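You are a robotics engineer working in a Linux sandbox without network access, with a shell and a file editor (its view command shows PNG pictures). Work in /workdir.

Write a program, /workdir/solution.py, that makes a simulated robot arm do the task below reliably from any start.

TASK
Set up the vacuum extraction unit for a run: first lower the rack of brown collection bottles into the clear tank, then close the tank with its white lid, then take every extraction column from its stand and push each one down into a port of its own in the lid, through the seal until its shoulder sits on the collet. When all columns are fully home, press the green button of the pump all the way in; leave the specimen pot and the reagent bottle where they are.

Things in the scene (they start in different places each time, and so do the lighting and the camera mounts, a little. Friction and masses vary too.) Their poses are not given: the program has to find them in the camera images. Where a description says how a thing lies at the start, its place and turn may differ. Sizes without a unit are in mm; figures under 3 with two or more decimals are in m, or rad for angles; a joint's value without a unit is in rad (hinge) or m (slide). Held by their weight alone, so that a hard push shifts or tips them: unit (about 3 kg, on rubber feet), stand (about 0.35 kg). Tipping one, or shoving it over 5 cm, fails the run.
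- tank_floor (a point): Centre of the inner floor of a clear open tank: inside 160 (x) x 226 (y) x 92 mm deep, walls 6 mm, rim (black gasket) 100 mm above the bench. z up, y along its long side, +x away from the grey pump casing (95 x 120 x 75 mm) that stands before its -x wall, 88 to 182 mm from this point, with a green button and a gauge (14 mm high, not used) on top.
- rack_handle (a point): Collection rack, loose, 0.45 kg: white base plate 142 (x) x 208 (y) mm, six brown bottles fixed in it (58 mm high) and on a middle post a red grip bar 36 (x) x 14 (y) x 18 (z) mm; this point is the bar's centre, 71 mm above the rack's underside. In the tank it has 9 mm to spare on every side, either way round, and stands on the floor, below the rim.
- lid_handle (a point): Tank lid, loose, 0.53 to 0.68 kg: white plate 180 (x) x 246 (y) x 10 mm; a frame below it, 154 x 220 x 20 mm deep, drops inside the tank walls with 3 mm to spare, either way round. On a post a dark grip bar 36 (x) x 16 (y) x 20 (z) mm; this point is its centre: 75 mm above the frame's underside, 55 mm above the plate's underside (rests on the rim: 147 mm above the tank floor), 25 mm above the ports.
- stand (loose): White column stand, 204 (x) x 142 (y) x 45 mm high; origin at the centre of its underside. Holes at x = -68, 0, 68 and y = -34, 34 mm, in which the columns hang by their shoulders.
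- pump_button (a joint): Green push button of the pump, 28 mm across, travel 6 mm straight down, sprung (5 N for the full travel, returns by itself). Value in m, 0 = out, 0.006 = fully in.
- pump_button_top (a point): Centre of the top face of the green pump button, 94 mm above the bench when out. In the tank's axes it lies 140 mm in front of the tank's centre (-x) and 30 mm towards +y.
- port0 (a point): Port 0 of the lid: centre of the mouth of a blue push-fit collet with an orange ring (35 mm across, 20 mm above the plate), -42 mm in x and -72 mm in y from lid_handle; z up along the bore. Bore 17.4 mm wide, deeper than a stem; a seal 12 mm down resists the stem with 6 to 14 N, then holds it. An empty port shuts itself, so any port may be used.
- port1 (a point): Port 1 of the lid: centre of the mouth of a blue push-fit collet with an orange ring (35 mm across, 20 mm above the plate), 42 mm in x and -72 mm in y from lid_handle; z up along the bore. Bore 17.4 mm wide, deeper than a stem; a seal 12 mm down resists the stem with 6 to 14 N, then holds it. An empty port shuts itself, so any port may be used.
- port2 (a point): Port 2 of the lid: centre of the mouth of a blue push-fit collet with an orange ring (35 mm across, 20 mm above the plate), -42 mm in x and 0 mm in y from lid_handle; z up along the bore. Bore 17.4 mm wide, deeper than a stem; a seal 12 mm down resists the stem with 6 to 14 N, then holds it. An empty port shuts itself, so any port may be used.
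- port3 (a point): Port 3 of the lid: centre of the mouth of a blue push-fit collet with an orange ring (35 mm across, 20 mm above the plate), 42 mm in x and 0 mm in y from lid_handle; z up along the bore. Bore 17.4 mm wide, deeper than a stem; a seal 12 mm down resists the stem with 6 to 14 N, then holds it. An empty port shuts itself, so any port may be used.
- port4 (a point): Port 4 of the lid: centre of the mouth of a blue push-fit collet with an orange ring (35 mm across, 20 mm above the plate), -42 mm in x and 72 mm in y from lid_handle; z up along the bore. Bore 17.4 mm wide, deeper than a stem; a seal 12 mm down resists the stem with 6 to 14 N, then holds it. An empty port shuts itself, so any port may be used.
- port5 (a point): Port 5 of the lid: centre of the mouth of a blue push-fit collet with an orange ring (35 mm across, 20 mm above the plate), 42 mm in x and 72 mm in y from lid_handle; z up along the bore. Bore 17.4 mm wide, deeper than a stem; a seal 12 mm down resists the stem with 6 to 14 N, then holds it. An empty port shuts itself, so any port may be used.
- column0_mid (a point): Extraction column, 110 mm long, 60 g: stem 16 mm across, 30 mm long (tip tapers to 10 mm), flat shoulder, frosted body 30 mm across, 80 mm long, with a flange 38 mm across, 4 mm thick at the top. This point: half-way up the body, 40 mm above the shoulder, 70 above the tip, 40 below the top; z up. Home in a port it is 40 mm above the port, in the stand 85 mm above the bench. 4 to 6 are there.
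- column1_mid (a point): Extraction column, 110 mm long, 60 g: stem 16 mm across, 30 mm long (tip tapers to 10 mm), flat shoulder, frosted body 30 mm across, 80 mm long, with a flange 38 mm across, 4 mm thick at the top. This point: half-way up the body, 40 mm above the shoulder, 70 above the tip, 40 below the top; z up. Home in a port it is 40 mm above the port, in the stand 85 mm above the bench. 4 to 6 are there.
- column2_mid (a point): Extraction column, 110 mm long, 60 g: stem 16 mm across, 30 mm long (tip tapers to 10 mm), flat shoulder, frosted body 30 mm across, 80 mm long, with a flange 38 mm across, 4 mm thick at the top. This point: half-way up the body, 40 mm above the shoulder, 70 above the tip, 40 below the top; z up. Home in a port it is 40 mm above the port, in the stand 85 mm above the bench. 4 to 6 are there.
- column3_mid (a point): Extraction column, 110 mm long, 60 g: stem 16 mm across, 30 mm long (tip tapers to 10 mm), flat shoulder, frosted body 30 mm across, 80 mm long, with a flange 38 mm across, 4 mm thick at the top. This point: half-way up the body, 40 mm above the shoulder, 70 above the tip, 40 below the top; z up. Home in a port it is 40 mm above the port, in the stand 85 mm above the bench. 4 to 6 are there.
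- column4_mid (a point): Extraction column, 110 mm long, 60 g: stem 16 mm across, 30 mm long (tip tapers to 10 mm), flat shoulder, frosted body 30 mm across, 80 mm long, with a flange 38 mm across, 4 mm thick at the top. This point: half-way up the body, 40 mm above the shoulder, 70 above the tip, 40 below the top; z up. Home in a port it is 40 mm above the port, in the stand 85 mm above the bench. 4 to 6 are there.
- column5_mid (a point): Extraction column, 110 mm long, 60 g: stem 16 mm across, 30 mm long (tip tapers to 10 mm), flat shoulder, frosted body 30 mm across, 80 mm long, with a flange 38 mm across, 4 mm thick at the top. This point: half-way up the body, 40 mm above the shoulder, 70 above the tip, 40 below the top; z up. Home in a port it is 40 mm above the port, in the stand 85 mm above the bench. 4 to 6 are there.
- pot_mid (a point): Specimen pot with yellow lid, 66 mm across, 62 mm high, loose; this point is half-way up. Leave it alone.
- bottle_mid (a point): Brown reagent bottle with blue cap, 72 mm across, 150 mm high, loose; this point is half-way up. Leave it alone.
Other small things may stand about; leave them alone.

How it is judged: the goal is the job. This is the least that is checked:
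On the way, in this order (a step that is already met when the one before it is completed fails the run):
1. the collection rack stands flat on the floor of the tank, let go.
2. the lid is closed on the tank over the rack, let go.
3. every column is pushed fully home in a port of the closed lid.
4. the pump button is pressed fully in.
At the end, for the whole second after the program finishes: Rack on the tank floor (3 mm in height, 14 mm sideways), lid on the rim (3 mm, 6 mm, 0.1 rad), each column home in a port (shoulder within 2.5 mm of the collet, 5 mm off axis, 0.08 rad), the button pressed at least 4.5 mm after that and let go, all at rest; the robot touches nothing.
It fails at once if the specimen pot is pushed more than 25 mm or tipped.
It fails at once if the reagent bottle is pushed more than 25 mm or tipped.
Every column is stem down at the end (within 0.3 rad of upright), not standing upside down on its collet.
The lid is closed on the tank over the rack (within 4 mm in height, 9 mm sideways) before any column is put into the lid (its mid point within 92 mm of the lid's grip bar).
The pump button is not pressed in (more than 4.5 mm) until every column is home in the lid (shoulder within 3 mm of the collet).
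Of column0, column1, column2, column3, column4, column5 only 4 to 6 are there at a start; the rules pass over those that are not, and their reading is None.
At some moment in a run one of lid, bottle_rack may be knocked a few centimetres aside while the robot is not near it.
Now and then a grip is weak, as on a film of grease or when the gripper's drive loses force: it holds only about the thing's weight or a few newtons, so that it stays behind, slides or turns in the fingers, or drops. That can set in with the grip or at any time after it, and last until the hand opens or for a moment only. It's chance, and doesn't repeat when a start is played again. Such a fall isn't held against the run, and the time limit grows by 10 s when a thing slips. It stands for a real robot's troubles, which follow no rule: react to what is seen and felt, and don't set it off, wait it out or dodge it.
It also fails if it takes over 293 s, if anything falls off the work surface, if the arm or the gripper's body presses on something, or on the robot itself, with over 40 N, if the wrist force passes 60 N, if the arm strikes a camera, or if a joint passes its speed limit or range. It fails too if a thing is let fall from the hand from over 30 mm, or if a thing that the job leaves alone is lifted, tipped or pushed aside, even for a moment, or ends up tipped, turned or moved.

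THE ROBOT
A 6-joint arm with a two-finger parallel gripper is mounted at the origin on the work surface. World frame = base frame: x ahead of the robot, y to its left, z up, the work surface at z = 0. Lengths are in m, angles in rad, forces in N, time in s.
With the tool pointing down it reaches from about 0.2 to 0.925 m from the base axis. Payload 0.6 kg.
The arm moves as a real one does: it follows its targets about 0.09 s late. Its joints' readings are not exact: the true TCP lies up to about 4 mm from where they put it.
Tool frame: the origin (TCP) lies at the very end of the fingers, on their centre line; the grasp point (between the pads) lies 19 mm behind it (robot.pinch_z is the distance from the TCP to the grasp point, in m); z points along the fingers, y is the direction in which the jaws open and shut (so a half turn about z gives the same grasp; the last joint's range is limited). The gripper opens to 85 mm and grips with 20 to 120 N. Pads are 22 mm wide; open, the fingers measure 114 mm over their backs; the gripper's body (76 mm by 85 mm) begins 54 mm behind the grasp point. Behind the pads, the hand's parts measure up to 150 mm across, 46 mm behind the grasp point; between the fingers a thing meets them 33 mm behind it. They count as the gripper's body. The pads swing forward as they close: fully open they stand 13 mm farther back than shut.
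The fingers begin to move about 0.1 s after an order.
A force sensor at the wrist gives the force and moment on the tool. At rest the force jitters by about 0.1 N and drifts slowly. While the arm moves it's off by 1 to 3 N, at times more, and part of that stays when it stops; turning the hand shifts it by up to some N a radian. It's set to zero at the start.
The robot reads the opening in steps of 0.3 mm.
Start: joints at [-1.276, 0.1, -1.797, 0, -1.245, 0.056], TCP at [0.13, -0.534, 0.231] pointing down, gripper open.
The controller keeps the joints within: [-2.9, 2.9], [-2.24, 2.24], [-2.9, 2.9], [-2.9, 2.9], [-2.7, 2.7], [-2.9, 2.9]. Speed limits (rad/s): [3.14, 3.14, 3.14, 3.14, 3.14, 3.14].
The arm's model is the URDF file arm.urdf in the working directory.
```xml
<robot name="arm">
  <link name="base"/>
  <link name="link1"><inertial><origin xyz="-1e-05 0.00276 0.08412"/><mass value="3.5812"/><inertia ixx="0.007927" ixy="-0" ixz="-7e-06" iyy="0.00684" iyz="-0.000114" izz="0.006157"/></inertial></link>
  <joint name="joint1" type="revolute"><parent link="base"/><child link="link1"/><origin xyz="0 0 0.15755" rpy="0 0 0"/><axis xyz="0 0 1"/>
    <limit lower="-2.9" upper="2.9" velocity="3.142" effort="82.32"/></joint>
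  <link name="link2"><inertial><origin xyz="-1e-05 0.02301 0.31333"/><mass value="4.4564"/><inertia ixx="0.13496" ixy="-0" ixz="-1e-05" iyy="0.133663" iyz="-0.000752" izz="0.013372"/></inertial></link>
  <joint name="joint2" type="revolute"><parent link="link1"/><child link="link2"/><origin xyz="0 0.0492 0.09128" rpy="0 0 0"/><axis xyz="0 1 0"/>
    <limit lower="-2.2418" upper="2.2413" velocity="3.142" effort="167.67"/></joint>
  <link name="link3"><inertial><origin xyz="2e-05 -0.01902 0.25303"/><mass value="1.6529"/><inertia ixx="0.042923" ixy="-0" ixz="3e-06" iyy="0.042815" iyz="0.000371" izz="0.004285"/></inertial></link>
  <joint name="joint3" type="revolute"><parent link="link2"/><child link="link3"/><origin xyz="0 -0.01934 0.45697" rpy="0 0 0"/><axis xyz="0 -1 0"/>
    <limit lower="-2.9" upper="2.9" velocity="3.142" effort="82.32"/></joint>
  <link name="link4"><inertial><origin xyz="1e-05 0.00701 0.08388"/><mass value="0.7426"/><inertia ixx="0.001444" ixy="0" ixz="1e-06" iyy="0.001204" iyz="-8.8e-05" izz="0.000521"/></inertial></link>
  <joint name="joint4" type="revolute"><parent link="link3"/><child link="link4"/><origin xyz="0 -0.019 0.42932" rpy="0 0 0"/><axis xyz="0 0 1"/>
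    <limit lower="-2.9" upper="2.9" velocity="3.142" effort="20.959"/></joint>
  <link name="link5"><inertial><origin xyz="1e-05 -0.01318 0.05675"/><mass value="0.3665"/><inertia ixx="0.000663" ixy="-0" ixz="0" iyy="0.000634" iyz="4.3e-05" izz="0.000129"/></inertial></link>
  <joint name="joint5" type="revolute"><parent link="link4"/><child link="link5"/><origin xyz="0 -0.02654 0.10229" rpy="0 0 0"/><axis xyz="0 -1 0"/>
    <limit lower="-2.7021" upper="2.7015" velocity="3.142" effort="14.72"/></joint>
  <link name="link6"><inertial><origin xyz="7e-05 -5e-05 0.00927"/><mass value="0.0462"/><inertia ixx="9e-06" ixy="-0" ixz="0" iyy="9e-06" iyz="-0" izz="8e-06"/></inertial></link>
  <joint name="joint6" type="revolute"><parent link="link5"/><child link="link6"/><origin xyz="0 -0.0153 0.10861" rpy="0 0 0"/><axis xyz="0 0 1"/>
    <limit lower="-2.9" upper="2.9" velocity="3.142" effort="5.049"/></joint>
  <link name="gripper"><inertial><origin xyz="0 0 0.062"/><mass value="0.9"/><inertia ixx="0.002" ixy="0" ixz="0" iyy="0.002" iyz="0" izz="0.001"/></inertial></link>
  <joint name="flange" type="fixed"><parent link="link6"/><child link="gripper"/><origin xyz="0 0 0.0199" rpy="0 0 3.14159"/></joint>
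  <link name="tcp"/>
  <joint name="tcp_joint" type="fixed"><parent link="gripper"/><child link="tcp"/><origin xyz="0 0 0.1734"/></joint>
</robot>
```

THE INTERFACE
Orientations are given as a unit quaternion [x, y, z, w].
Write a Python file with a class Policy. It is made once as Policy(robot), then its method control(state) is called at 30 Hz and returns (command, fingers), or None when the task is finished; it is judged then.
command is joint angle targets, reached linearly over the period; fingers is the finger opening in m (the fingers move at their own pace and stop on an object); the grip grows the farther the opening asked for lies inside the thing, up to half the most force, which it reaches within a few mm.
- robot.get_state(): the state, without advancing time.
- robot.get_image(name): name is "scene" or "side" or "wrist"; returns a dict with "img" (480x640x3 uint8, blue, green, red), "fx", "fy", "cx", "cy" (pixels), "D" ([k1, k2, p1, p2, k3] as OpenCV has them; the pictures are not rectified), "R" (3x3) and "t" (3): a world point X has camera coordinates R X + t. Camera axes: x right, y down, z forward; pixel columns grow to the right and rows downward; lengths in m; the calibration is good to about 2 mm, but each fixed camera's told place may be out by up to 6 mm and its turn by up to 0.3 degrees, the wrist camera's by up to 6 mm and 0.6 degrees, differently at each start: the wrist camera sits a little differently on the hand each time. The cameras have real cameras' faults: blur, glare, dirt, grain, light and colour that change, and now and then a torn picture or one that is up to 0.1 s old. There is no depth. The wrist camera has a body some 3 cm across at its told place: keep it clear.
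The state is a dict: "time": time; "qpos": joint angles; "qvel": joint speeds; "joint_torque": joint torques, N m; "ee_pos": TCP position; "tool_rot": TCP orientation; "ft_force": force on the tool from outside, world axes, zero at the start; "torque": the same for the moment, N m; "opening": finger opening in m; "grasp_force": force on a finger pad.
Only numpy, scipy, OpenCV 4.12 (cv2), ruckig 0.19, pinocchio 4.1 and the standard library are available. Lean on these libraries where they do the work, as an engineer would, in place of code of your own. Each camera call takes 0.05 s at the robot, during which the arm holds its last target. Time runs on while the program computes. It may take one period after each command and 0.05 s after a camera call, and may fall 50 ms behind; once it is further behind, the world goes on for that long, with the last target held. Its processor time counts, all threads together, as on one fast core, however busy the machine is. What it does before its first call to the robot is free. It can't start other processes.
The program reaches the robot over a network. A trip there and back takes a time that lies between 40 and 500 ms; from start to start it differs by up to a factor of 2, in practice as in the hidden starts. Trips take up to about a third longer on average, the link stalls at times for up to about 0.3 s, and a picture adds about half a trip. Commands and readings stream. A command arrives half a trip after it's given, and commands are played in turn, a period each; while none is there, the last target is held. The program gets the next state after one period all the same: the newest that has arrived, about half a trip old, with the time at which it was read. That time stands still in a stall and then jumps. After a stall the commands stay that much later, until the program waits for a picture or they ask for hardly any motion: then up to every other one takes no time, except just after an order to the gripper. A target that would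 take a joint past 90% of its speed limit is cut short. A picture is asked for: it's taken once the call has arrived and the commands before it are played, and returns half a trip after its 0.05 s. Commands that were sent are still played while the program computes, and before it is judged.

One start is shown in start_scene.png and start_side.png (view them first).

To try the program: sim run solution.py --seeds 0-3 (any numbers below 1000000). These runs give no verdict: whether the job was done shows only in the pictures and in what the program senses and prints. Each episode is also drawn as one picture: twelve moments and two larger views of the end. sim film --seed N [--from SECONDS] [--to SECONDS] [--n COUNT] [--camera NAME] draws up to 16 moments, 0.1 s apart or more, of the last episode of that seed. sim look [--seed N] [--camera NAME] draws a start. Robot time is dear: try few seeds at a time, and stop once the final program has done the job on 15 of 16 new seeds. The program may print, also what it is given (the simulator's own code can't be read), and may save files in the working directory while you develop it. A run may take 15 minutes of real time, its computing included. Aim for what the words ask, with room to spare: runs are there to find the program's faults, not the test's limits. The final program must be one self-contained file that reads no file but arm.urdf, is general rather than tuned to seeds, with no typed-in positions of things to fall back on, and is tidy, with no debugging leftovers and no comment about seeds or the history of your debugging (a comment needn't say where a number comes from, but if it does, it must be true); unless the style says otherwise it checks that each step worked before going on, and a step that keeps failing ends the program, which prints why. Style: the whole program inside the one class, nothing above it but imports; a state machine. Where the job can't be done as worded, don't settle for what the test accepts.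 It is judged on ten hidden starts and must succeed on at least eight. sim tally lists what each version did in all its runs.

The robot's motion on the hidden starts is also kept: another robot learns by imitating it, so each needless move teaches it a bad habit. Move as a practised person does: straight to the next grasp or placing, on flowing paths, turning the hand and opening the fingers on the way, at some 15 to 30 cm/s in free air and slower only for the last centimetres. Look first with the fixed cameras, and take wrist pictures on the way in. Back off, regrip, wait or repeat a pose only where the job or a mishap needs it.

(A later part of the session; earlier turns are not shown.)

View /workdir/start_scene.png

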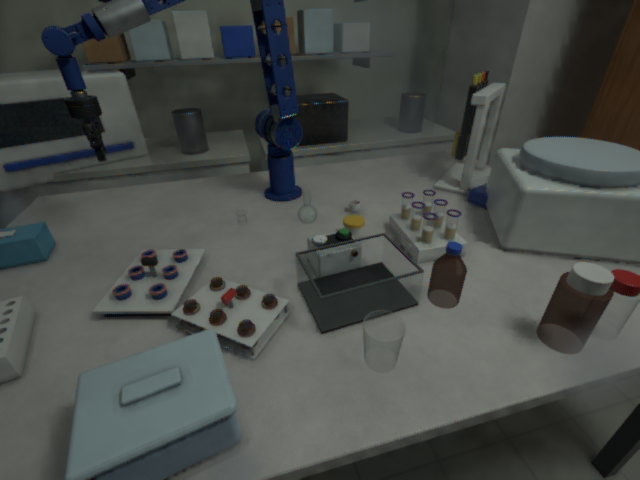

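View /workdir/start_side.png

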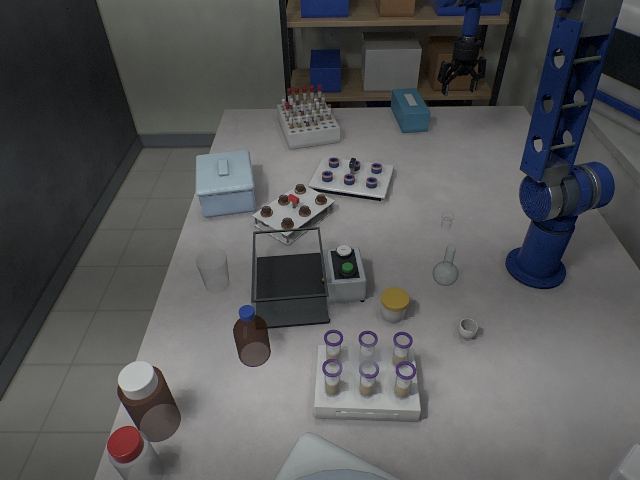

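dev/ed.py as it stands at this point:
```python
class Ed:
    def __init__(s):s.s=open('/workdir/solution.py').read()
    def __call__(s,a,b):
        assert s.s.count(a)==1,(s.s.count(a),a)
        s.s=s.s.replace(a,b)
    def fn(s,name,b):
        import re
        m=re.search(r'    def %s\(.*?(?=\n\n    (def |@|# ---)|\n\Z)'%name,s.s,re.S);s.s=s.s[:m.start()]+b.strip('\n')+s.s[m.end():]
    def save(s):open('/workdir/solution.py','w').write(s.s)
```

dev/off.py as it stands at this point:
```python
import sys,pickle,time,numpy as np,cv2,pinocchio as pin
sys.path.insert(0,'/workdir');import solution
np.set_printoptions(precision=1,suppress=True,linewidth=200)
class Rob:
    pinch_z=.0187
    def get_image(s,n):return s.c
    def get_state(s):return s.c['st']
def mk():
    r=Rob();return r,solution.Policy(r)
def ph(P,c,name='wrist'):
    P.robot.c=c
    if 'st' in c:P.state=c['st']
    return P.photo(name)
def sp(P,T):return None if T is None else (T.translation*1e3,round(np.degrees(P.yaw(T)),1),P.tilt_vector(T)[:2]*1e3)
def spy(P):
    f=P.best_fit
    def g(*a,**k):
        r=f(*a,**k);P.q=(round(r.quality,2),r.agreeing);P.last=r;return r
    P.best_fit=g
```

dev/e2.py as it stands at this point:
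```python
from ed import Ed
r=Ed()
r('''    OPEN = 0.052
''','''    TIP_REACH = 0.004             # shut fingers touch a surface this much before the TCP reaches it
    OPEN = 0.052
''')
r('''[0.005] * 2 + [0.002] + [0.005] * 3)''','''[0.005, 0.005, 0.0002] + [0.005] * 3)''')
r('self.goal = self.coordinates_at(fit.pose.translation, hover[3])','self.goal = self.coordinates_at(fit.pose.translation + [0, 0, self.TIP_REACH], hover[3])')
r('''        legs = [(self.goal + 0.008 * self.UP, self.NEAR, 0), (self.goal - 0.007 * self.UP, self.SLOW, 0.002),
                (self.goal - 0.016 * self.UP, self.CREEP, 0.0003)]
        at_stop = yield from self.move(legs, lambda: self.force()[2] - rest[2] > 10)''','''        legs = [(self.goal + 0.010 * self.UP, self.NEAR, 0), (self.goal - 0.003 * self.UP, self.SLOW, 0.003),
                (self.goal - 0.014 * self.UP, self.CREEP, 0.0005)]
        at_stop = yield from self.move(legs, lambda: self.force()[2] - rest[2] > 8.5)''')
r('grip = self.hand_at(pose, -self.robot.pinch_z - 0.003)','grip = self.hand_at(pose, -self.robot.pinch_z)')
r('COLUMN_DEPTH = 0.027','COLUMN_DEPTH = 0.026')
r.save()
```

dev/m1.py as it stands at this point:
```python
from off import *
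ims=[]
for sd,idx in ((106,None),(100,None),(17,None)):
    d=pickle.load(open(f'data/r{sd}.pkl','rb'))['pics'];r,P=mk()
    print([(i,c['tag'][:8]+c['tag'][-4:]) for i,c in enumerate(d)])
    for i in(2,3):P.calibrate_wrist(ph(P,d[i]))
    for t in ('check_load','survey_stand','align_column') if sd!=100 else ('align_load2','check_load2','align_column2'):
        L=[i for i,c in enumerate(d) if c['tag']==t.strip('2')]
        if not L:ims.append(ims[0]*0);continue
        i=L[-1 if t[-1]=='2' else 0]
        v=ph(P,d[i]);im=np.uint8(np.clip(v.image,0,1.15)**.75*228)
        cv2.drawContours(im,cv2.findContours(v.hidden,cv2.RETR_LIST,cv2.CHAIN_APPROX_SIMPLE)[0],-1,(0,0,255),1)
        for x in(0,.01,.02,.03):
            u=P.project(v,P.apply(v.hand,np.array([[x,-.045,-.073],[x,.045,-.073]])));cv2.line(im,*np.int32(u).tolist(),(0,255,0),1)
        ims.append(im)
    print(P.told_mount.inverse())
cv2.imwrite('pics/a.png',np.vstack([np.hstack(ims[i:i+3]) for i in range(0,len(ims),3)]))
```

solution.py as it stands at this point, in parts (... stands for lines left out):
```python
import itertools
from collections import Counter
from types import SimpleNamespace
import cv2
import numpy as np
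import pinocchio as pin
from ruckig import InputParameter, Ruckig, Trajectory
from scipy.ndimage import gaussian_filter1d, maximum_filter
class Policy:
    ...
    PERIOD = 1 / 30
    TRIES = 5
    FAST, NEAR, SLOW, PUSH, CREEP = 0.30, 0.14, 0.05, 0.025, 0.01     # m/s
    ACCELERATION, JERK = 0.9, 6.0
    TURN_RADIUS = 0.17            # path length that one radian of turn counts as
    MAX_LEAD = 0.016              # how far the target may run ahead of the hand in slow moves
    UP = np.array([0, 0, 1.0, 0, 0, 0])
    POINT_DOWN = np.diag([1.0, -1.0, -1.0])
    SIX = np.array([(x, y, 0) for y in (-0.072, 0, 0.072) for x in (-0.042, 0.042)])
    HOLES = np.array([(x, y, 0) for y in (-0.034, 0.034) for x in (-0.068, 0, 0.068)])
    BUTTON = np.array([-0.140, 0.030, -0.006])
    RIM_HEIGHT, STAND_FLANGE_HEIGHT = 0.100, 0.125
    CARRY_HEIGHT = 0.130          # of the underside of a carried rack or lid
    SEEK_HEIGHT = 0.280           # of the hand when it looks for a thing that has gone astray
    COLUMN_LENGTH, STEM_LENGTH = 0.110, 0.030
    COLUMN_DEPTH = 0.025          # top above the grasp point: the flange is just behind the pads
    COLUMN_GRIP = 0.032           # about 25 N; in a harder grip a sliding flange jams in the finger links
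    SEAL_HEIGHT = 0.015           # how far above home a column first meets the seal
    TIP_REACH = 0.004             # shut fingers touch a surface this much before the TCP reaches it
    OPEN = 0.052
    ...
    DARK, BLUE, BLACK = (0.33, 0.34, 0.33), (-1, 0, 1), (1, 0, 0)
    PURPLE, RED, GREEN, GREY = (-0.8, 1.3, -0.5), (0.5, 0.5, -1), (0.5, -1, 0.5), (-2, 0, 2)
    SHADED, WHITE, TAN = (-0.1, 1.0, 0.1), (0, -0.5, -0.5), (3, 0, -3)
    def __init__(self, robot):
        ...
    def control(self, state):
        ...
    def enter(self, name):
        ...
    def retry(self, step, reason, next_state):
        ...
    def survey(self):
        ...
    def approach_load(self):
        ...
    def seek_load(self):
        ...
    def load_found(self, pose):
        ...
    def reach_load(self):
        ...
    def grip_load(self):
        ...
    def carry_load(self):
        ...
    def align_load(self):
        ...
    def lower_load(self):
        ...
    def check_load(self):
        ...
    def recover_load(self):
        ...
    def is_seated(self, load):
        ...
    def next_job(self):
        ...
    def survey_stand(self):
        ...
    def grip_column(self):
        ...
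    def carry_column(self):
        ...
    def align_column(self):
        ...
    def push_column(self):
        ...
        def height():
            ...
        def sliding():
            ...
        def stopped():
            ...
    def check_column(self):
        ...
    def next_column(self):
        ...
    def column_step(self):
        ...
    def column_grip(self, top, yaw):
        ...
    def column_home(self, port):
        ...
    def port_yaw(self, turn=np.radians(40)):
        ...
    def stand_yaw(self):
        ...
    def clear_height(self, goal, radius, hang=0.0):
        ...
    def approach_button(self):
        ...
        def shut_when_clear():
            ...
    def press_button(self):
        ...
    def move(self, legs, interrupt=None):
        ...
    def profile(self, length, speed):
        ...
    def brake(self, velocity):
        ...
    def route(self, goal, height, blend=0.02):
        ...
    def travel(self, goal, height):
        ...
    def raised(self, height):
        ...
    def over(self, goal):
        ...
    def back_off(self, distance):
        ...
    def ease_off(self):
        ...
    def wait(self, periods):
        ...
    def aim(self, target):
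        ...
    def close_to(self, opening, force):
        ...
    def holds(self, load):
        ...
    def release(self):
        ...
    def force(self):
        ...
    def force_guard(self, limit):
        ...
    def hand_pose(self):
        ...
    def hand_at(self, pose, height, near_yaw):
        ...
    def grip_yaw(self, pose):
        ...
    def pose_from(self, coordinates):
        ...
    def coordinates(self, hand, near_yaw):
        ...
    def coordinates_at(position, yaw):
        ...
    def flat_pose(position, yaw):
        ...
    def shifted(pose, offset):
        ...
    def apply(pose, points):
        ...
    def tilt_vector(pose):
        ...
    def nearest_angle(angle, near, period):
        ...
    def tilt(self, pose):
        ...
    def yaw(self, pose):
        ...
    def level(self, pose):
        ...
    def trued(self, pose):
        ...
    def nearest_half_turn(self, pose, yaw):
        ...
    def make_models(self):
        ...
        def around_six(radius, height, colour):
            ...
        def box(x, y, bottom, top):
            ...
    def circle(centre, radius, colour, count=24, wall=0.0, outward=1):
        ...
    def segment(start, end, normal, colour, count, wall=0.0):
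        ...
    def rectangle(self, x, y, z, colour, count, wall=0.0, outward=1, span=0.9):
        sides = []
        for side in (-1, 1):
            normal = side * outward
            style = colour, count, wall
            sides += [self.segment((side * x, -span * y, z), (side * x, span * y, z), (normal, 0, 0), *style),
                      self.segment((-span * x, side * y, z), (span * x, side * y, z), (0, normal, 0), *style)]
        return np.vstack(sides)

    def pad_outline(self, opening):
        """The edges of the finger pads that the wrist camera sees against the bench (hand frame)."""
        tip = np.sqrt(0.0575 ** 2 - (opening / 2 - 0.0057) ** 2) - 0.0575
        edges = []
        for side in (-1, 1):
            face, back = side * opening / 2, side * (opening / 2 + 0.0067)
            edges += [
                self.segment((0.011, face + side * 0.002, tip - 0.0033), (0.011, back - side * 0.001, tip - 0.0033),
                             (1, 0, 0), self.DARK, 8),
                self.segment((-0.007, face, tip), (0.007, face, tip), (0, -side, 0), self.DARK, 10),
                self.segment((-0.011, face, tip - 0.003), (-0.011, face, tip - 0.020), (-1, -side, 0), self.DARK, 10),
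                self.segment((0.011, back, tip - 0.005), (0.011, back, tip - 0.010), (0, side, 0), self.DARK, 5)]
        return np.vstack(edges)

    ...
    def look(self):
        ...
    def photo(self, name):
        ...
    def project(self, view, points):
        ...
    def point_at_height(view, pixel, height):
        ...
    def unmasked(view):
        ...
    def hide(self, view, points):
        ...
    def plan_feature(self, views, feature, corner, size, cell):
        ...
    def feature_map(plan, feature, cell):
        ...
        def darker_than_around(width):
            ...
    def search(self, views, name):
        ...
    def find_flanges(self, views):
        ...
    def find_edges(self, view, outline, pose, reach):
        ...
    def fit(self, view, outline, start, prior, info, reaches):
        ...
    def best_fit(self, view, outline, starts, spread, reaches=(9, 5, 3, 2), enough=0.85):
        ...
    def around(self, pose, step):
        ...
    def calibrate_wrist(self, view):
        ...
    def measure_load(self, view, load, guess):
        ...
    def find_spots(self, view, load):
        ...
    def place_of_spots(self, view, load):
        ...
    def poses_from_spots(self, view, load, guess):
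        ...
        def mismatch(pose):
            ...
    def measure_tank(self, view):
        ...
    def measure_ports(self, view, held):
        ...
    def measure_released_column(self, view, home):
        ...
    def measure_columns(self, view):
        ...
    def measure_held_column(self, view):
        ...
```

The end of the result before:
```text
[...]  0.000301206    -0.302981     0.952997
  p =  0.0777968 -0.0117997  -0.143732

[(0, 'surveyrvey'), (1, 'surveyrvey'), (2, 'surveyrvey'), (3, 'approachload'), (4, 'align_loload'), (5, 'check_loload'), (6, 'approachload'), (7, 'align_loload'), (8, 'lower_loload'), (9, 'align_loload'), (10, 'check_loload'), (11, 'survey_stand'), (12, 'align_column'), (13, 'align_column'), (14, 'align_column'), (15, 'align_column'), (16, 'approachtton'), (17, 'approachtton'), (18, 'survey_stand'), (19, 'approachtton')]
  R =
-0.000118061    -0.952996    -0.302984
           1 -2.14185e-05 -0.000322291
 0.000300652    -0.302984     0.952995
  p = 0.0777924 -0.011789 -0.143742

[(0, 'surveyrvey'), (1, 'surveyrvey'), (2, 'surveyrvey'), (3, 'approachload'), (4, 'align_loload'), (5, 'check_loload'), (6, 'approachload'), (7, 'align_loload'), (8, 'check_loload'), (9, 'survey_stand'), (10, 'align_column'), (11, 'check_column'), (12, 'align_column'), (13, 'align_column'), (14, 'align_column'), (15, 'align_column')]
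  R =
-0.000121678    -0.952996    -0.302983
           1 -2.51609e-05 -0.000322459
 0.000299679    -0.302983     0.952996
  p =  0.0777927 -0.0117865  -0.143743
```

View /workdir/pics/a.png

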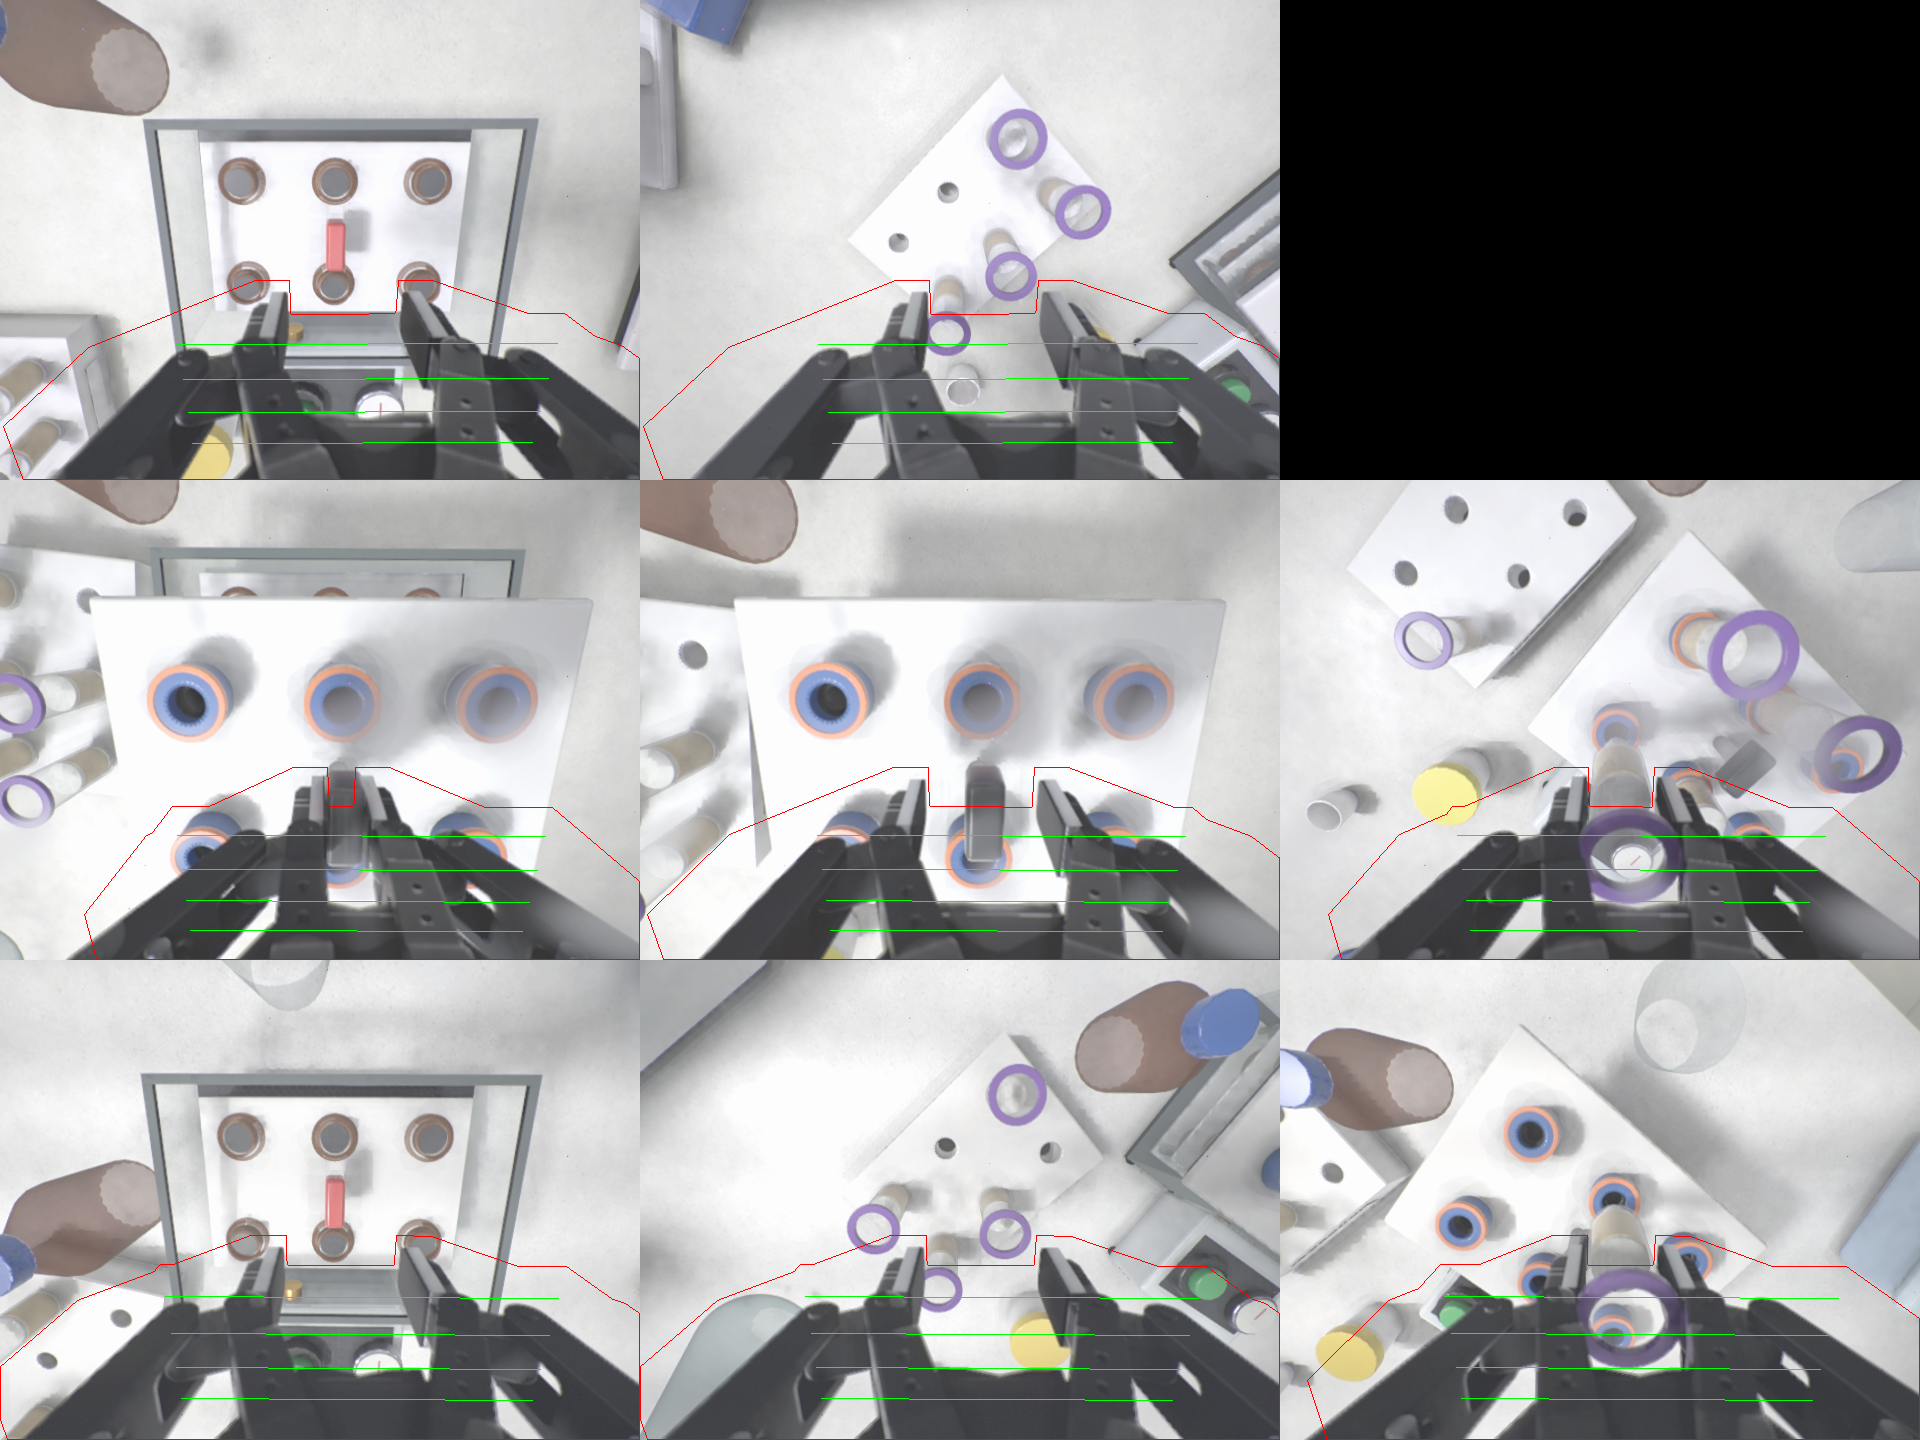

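```bash
cd /workdir && cp solution.py dev/v12.py && cat > dev/e1.py <<'E'
from ed import *
r=Ed()
r('''            for side in (-1, 1):
                face = side * (view.opening / 2 - 0.001)
                finger = [(x, face + side * out, z) for x in (-0.013, 0.013)
                          for out, z in ((0, 0), (0.016, 0), (0, -0.07), (0.06, -0.05), (0.06, -0.08))]
                self.hide(view, self.apply(view.hand, np.array(finger)))
            palm = itertools.product((-0.040, 0.038), (-0.045, 0.045), (-0.073, -0.1))
            self.hide(view, self.apply(view.hand, np.array(list(palm))))
        return view
''','''            self.hide_hand(view)
        return view

    def hide_hand(self, view):
        """Mask the pads, the finger links and the palm; sections are (out from the pad's face, z)."""
        pad = (-0.001, 0), (0.011, 0), (0.013, -0.045), (-0.001, -0.045)
        links = (0, -0.035), (0.028, -0.037), (0.055, -0.09), (-0.012, -0.09)
        for side, section in itertools.product((-1, 1), (pad, links)):
            corners = [(x, side * (view.opening / 2 + out), z) for x in (-0.013, 0.013) for out, z in section]
            self.hide(view, self.apply(view.hand, np.array(corners)))
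        palm = itertools.product((-0.040, 0.013), (-0.045, 0.045), (-0.073, -0.1))
        self.hide(view, self.apply(view.hand, np.array(list(palm))))
''')
r.save()
E
python3 dev/e1.py; sed -i 's/for x in(0,.01,.02,.03)/for x in()/' dev/m1.py; python3 dev/m1.py >/dev/null
```

View /workdir/pics/a.png

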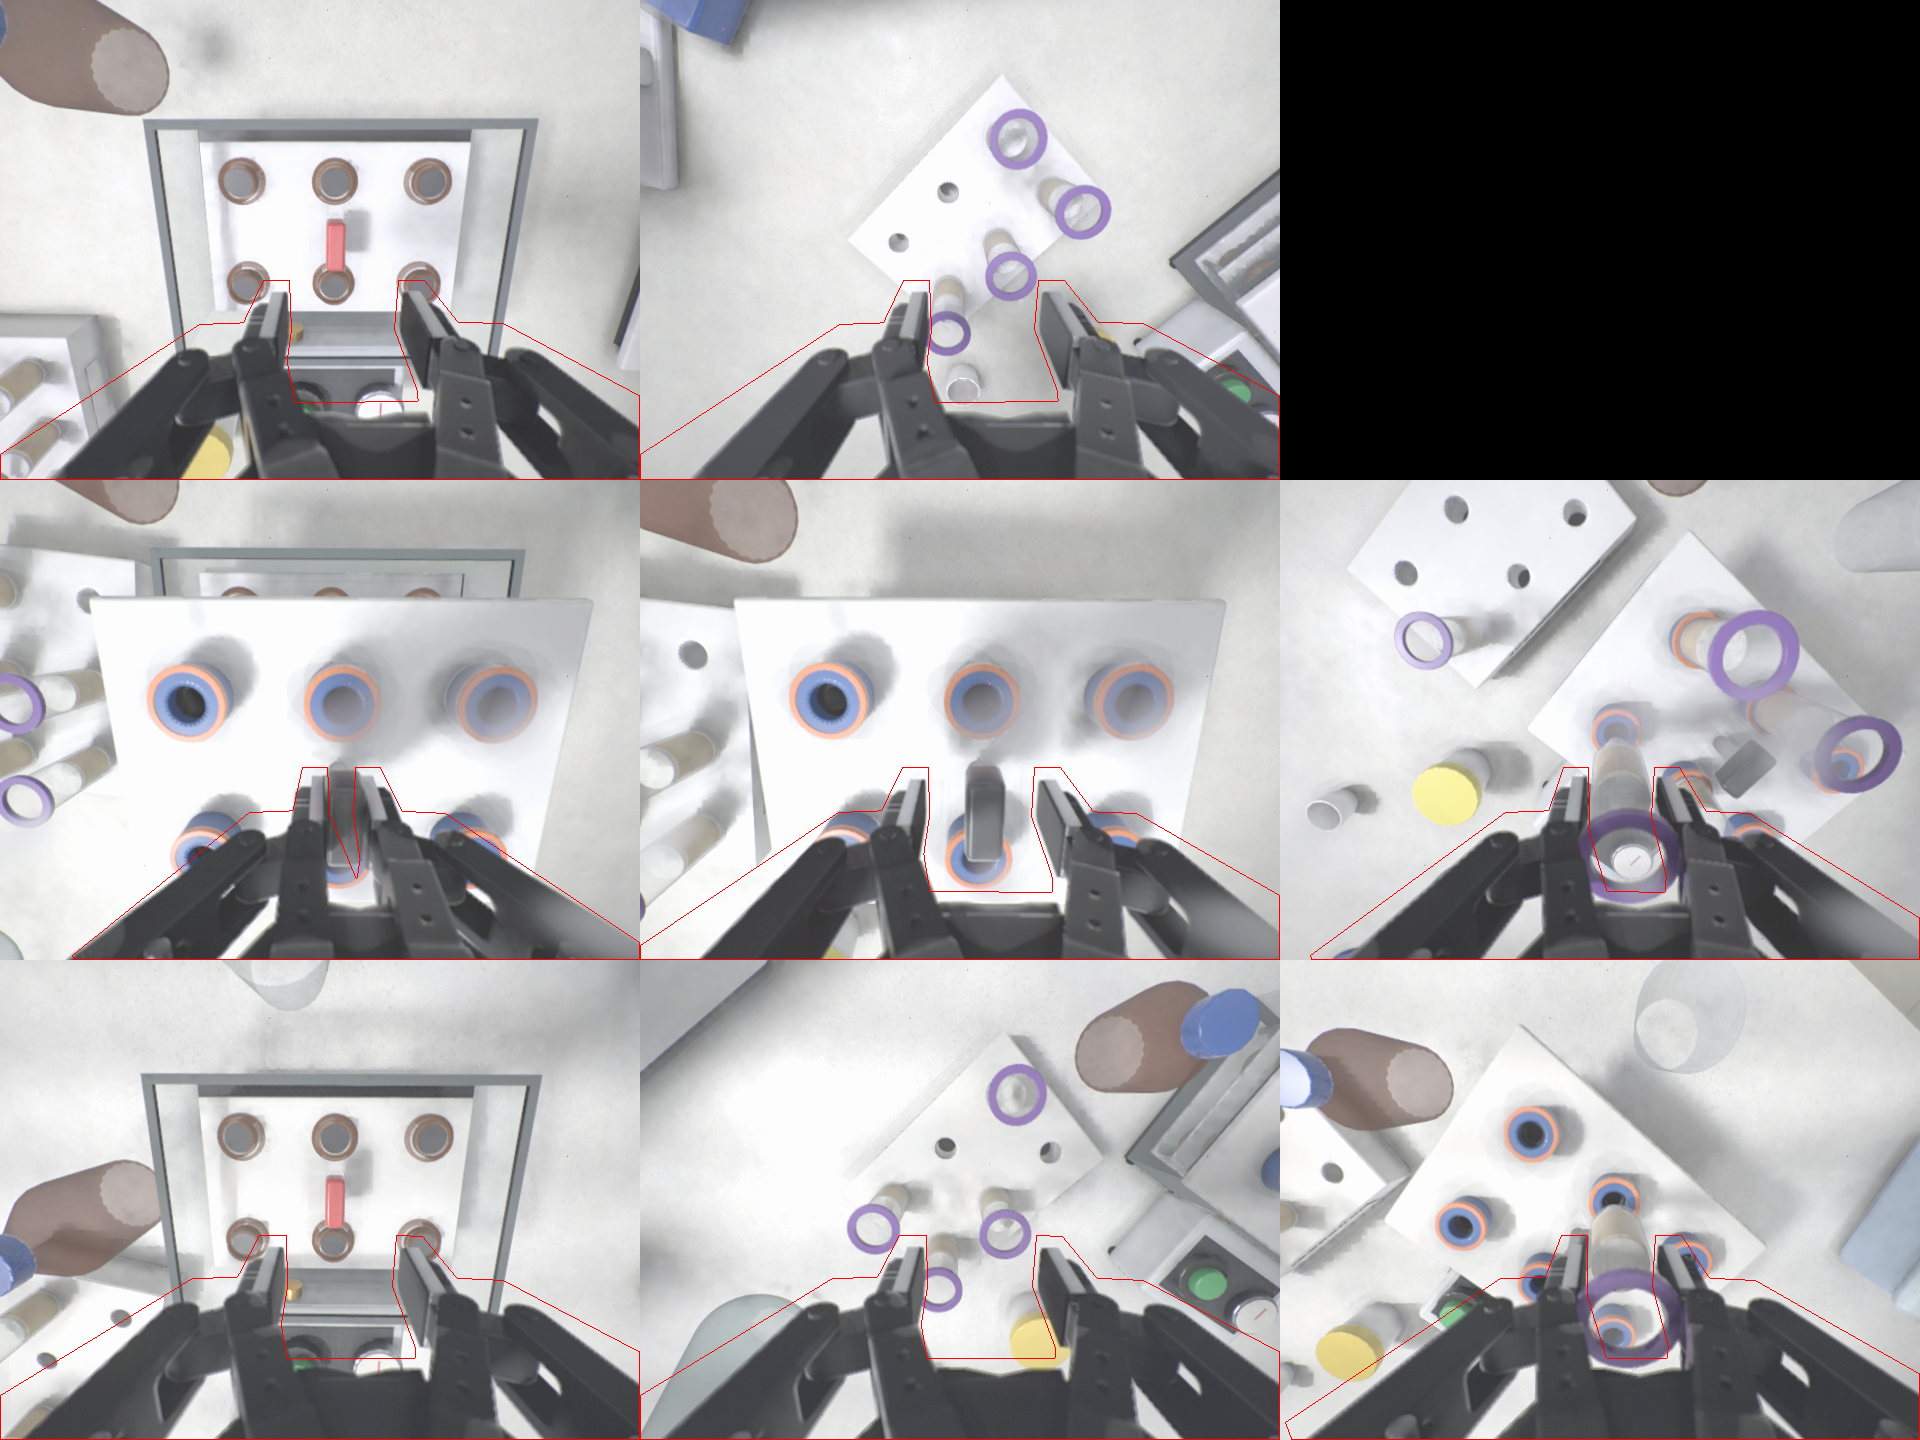

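```bash
cd /workdir && cat > dev/t6.py <<'E'
from off import *
import glob
np.random.seed(0)
for f in sorted(glob.glob('data/r[0-9]*.pkl')):
    d=pickle.load(open(f,'rb'))['pics'];al=[i for i,c in enumerate(d) if c['tag']=='align_load'];ck=[c for c in d if c['tag']=='check_load']
    if not ck:continue
    r,P=mk();spy(P);vs=[ph(P,d[0],'scene'),ph(P,d[1],'side')];T0=P.search(vs,'tank');P.stand=P.search(vs,'stand');P.calibrate_wrist(ph(P,d[2]));P.calibrate_wrist(ph(P,d[3]))
    def A():
        v=ph(P,d[al[0]]);pose=P.measure_load(v,P.rack,v.hand*pin.SE3(P.POINT_DOWN,np.array([0,0,-.02])));P.hide(v,P.apply(pose,P.rack.corners));return v
    va=A();P.tank=T0;P.measure_tank(va);T=P.tank;qa=P.q;vb=ph(P,ck[0]);t=time.time();P.measure_tank(vb);t=time.time()-t;Tb=P.tank;qb=P.q;o=[]
    for v,R in((va,T),(vb,Tb)):
      for k in range(6):
        P.tank=P.flat_pose(R.translation+np.random.uniform(-1,1,3)*[.012,.012,.002],P.yaw(R)+np.random.uniform(-.05,.05));P.measure_tank(v)
        o.append('%.1f'%(np.linalg.norm(P.tank.translation-R.translation)*1e3))
      o.append('|')
    ss=[c for c in d if c['tag']=='survey_stand'];n=''
    if ss:v=ph(P,ss[0]);n=(len(P.find_flanges([v])),len(P.measure_columns(v)))
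    print(f[5:-4],(Tb.translation-T.translation)*1e3,qa[0],qb[0],*o,round(t,2),n)
E
python3 dev/t6.py
```

```text
r0 [0.3 0.3 0. ] 0.85 0.91 0.0 0.1 0.0 0.2 0.0 0.1 | 0.0 0.0 0.0 0.0 0.0 0.0 | 0.01 (6, 6)
r1 [ 0.   0.1 -0.1] 0.8 0.92 0.0 0.1 0.0 0.0 0.1 0.1 | 0.0 0.0 0.0 0.0 0.0 0.0 | 0.01 (5, 5)
r100 [ 0.   0.2 -0.4] 0.74 0.76 0.1 0.1 0.0 0.1 0.1 0.1 | 6.3 0.0 0.0 0.0 0.0 0.0 | 0.1 (5, 5)
r101 [ 0.1  0.2 -0.1] 0.79 0.92 0.1 0.1 0.1 0.1 0.0 0.1 | 0.0 0.0 0.0 0.0 0.0 0.0 | 0.01 (4, 4)
r102 [-0.1  0.3 -0. ] 0.92 0.88 0.1 0.1 0.1 0.0 0.1 0.2 | 0.0 0.0 0.0 0.0 0.0 0.0 | 0.01 (6, 6)
r103 [-0.   0.1 -0.1] 0.8 0.9 0.0 0.0 0.1 0.1 0.1 0.1 | 0.0 0.0 0.0 0.0 0.0 0.0 | 0.01 (4, 4)
r104 [ 0.1  0.3 -0.6] 0.8 0.9 0.0 0.0 0.1 0.1 0.1 0.1 | 0.0 0.0 0.0 0.0 0.0 0.0 | 0.01 (5, 5)
r105 [ 0.   0.2 -0.3] 1.0 0.91 0.0 0.0 0.0 0.0 0.0 0.1 | 0.0 0.0 0.0 0.0 0.0 0.0 | 0.01 (6, 6)
r106 [-0.1  0.1 -0.3] 0.86 0.91 0.1 0.1 0.1 0.1 0.1 0.0 | 0.0 0.0 0.0 0.0 0.0 0.0 | 0.01 (4, 4)
r107 [ 0.   0.1 -0.6] 0.8 0.91 0.0 0.0 0.1 0.1 0.1 0.1 | 0.0 0.0 0.0 0.0 0.0 0.0 | 0.01 (5, 5)
r11 [ 0.1  0.2 -0.2] 0.8 0.91 0.1 0.1 0.1 0.0 0.1 0.0 | 0.0 0.0 0.0 0.0 0.0 0.0 | 0.01 (6, 6)
r12 [0.1 0.1 0. ] 0.88 0.91 0.1 0.1 0.0 0.0 0.0 0.1 | 0.0 0.0 0.0 0.0 0.0 0.0 | 0.01 (6, 6)
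r13 [ 0.   0.2 -0.7] 0.79 0.92 0.0 0.0 0.1 0.1 0.1 0.0 | 0.0 0.0 0.0 0.0 0.0 0.0 | 0.09 (5, 5)
r14 [ 0.1  0.1 -0.4] 0.8 0.91 0.1 0.1 0.1 0.0 0.1 0.0 | 0.0 0.0 0.0 0.0 0.0 0.0 | 0.01 (4, 4)
r15 [-0.   0.   0.4] 0.98 0.91 0.0 0.1 0.2 0.0 0.0 0.0 | 0.0 0.0 0.0 0.0 0.0 0.0 | 0.01 (5, 5)
r16 [ 0.1  0.2 -0.1] 0.75 0.8 0.2 0.0 0.0 0.0 0.2 0.2 | 0.0 0.0 0.0 0.0 0.0 0.0 | 0.08 (5, 5)
r17 [ 0.   0.1 -0.2] 0.77 0.89 0.0 0.1 0.0 0.1 0.1 0.0 | 0.0 0.0 0.0 0.0 0.0 0.0 | 0.01 (4, 4)
r18 [-0.   0.2 -0.3] 0.78 0.84 0.1 0.0 0.1 0.0 0.1 0.1 | 0.0 0.0 0.0 0.0 0.0 0.0 | 0.09 (5, 5)
r19 [ 0.1  0.2 -0.8] 0.81 0.87 0.1 0.1 0.0 0.1 0.0 0.1 | 0.0 0.0 0.0 0.0 0.0 0.0 | 0.09 (5, 5)
r2 [ 0.1  0.1 -0.4] 0.79 0.92 0.1 0.1 0.0 0.1 0.1 0.0 | 0.0 0.0 0.0 0.0 0.0 0.0 | 0.01 (5, 5)
r20 [ 0.1 -0.1  0.5] 0.79 0.87 5.4 0.1 0.0 4.0 0.1 0.0 | 0.0 0.0 0.0 0.0 0.0 0.0 | 0.01 
r21 [ 0.2  0.3 -0.3] 0.99 0.89 0.0 0.1 0.0 0.0 0.0 0.0 | 0.0 0.0 0.0 0.0 0.0 0.0 | 0.01 
r22 [ 0.   0.3 -0.7] 0.81 0.9 0.1 0.1 0.1 0.1 0.1 0.0 | 0.0 0.0 0.0 0.0 0.0 0.0 | 0.01 
r23 [0.1 0.2 0.2] 0.8 0.91 0.0 0.1 0.1 0.0 0.1 0.1 | 0.0 0.0 0.0 0.0 0.0 0.0 | 0.01 
r24 [-0.   0.1 -0.4] 0.82 0.92 0.0 0.1 0.1 0.0 0.1 0.1 | 0.0 0.0 0.0 0.0 0.0 0.0 | 0.01 
r25 [ 0.1  0.2 -0.5] 0.81 0.91 0.1 0.0 0.1 0.0 0.1 0.1 | 0.0 0.0 0.0 0.0 0.0 0.0 | 0.01 
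r5 [ 0.2  0.1 -0.1] 0.91 0.91 0.0 0.0 0.0 0.1 0.0 0.1 | 0.0 0.0 0.0 0.0 0.0 0.0 | 0.01 (6, 6)
r6 [ 0.1  0.1 -0. ] 0.8 0.92 0.1 0.1 0.0 0.0 0.0 0.0 | 0.0 0.0 0.0 0.0 0.0 0.0 | 0.01 (6, 6)
r7 [0.2 0.2 0.2] 1.0 0.91 0.1 0.1 0.0 0.0 0.1 0.1 | 0.0 0.0 0.0 0.0 0.0 0.0 | 0.01 (5, 5)
r8 [-0.1  0.3 -0.2] 0.89 0.88 0.1 0.1 0.1 0.1 0.1 0.1 | 0.0 0.0 0.0 0.0 0.0 0.0 | 0.01 (4, 4)
```

```bash
cd /workdir && cat > dev/e2.py <<'E'
from ed import *
r=Ed()
r('''        for step, reaches in ((0.010, (12, 6, 3, 2)), (0.012, (5, 3, 2)), (0.006, (5, 3, 2))):
            pose = self.best_fit(view, self.rim_outline, self.around(pose, step),
                                 [0.015, 0.015, 0.00005, 0.0005, 0.0005, 0.08], reaches).pose
''','''        coarse = [] if self.tank_measured else [(0.010, (12, 6, 3, 2), 0.85), (0.012, (5, 3, 2), 0.85)]
        for step, reaches, enough in coarse + [(0.006, (5, 3, 2), 0.95)]:
            pose = self.best_fit(view, self.rim_outline, self.around(pose, step),
                                 [0.015, 0.015, 0.00005, 0.0005, 0.0005, 0.08], reaches, enough).pose
''')
r('''        hover = self.coordinates_at(self.stand.translation + [0, 0, 0.085], self.stand_yaw())
''','''        # Stand back a little, so that the fingers hide no column.
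        above = self.flat_pose(self.stand.translation, self.stand_yaw())
        hover = self.coordinates_at(above.act(np.array([-0.035, 0, 0.085])), self.stand_yaw())
''')
r.save()
E
python3 dev/e2.py; cat > dev/t7.py <<'E'
from off import *
import glob
for f in sorted(glob.glob('data/r[0-9]*.pkl')):
    D=pickle.load(open(f,'rb'));d=D['pics'];r,P=mk();spy(P)
    if len(d)<12 or f[6:8] in('20','21','22','23','24','25'):continue
    for i in(2,3):P.calibrate_wrist(ph(P,d[i]))
    o=[]
    for t in('approach_load','align_load','check_load'):
        c=[c for c in d if c['tag']==t][-1];v=ph(P,c);P.target=c['cmd']
        T=P.measure_load(v,P.lid,v.hand*pin.SE3(P.POINT_DOWN,np.array([0,0,.085 if t[1]=='p' else -.019])))
        if T is None:o.append('None');continue
        T=P.nearest_half_turn(T,c['cmd'][3])
        o.append('%s q%.2f %s'%(P.level(T).rotation.T[:2]@P.tilt_vector(T)*1e3,P.q[0],v.hand.actInv(T).translation*1e3))
    print(f[5:-4],*o,sep=' | ')
E
python3 dev/t7.py
```

```text
r0 | [ 4.6 -2.2] q0.98 [-3.6 -2.6 85. ] | [4.  2.1] q0.97 [ -0.2  -0.1 -21.7] | [ 5.8 -1. ] q0.91 [ -0.7  -0.2 -21.7]
r1 | [3.4 1.1] q0.98 [ 4.7 -8.2 85.2] | [1.6 1.6] q0.96 [ -0.1  -0.1 -22.2] | [4.3 3.8] q0.91 [ -0.6   0.2 -22.2]
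r100 | [ 1.2 -6.5] q0.98 [ 4.7 -2.7 85.2] | [  0.7 -33.2] q0.94 [ -0.4  -0.1 -19.1] | [ 5.6 -0.6] q0.90 [  1.2   0.  -18. ]
r101 | [-1.5  0.5] q0.98 [ 6.6 10.8 85.4] | [-0.5 -0.6] q0.92 [  0.1  -0.1 -19.1] | [0.6 1.1] q0.89 [ -0.2   0.2 -19.2]
r102 | [-1.7 -2. ] q0.98 [-14.2  12.7  85.2] | [-4.8  4.1] q0.96 [  0.3  -0.1 -19. ] | [-1.8  0.3] q0.92 [  0.8   0.1 -19. ]
r103 | [3.8 0.7] q0.99 [ 5.5 -3.2 85.3] | [0.8 2.8] q0.96 [ -0.5  -0.1 -19.6] | [3.9 4.1] q0.92 [ -0.3  -0.1 -19.8]
r104 | [-2.4 -8.3] q0.98 [ 0.4 -0.2 84.3] | [-1.1 -3.6] q0.91 [ -0.5   0.  -18.9] | [-0.7 -3. ] q0.88 [ -0.7  -0.  -19. ]
r105 | [-2.4 -6.9] q0.99 [15.6 -2.8 85.4] | [-1.5 -0.9] q0.97 [ -0.8  -0.1 -18.7] | [ 1.7 -0.8] q0.90 [ -1.2  -0.  -18.8]
r106 | [ 7.5 -4.5] q0.97 [  6.7 -10.8  85.3] | [ 7.  -2.1] q0.95 [ -0.4   0.  -19. ] | [ 9.  -0.8] q0.91 [ -0.9   0.2 -19.1]
r107 | [ 4.8 -5. ] q0.98 [ 2.1 -8.5 85. ] | [ 0.2 -6. ] q0.97 [ -1.   -0.1 -19. ] | [5.5 1. ] q0.92 [ -1.4  -0.1 -19.2]
r11 | [-5.  -1.1] q0.97 [-15.6   0.3  85.2] | [-4.5  3.7] q0.95 [  0.3  -0.1 -18.7] | [-3.3  2.2] q0.91 [ -0.3  -0.1 -18.7]
r12 | [ 5.7 -1.9] q0.97 [ 2.1 14.6 85. ] | [4.5 1.1] q0.95 [  0.5   0.1 -19.2] | [7.7 1.5] q0.91 [ -0.3   0.4 -19.1]
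r13 | [-0.  -6.4] q0.98 [  4.4 -10.2  85. ] | [ 0.6 -5.2] q0.96 [ -0.5  -0.  -18.8] | [ 2.3 -6.2] q0.91 [ -1.4  -0.  -18.4]
r14 | [ 6.5 -5.3] q0.96 [-10.7  21.6  85.7] | [ 2.8 -3.8] q0.94 [  0.1   0.1 -19.3] | [ 6.  -1.8] q0.90 [ -0.7   0.2 -19.2]
r15 | [-0.9  4.4] q0.98 [ 4.3  6.1 84.9] | [2.6 8.6] q0.94 [  0.3   0.  -18.8] | [5.4 8.4] q0.90 [ -0.4   0.  -18.8]
r16 | [-4.6 -0.4] q0.98 [-13.6   4.4  84.7] | [-4.2 -0.4] q0.94 [ -0.2  -0.  -19. ] | [-1.6  1.2] q0.90 [ -0.7  -0.  -19. ]
r17 | [ 2.3 -1.8] q0.97 [-1.7 -9.8 85.5] | [0.5 0.6] q0.95 [ -0.1  -0.1 -19.1] | [3.  0.8] q0.90 [ -0.9   0.4 -19.1]
r18 | [ 5.  -2.2] q0.98 [-12.2  25.   85.3] | [ 1.8 -1. ] q0.95 [  0.5  -0.1 -19.3] | [3.5 2.9] q0.91 [ -0.    0.2 -19.4]
r19 | [ 4.1 -6.6] q0.98 [-9.5  4.6 85.5] | [ 2.1 -3.5] q0.94 [ -0.3   0.  -19.3] | [ 3.2 -6.9] q0.92 [ -1.6   0.3 -18.9]
r2 | [ 2.5 -4.6] q0.98 [-0.7  1.6 85.3] | [-1.  -1.4] q0.93 [  0.   -0.2 -22.2] | [1.7 0.2] q0.89 [ -0.4  -0.2 -22.1]
r5 | [0.5 4.4] q0.98 [-4.5 -8.7 84.7] | [1.6 8.1] q0.96 [  0.6  -0.1 -18.8] | [ 7.4 -2.1] q0.90 [ -0.7   0.5 -18.4]
r6 | [4.9 0.2] q0.97 [ 3.  -5.5 85.5] | [2.4 1.6] q0.94 [  0.1  -0.1 -19. ] | [5.1 3.2] q0.89 [ -0.5   0.1 -18.9]
r7 | [-1.4  2.3] q0.94 [-11.7  19.8  85.3] | [-3.5  6.2] q0.93 [  0.8  -0.2 -19.1] | [-1.8  6.2] q0.89 [  0.1  -0.  -19.1]
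r8 | [-1.4  2.7] q0.97 [ 8.4 -1.7 85. ] | [-1.7  4.4] q0.94 [  0.6   0.  -19.1] | [0.5 2.8] q0.91 [  0.2   0.  -19.2]
```

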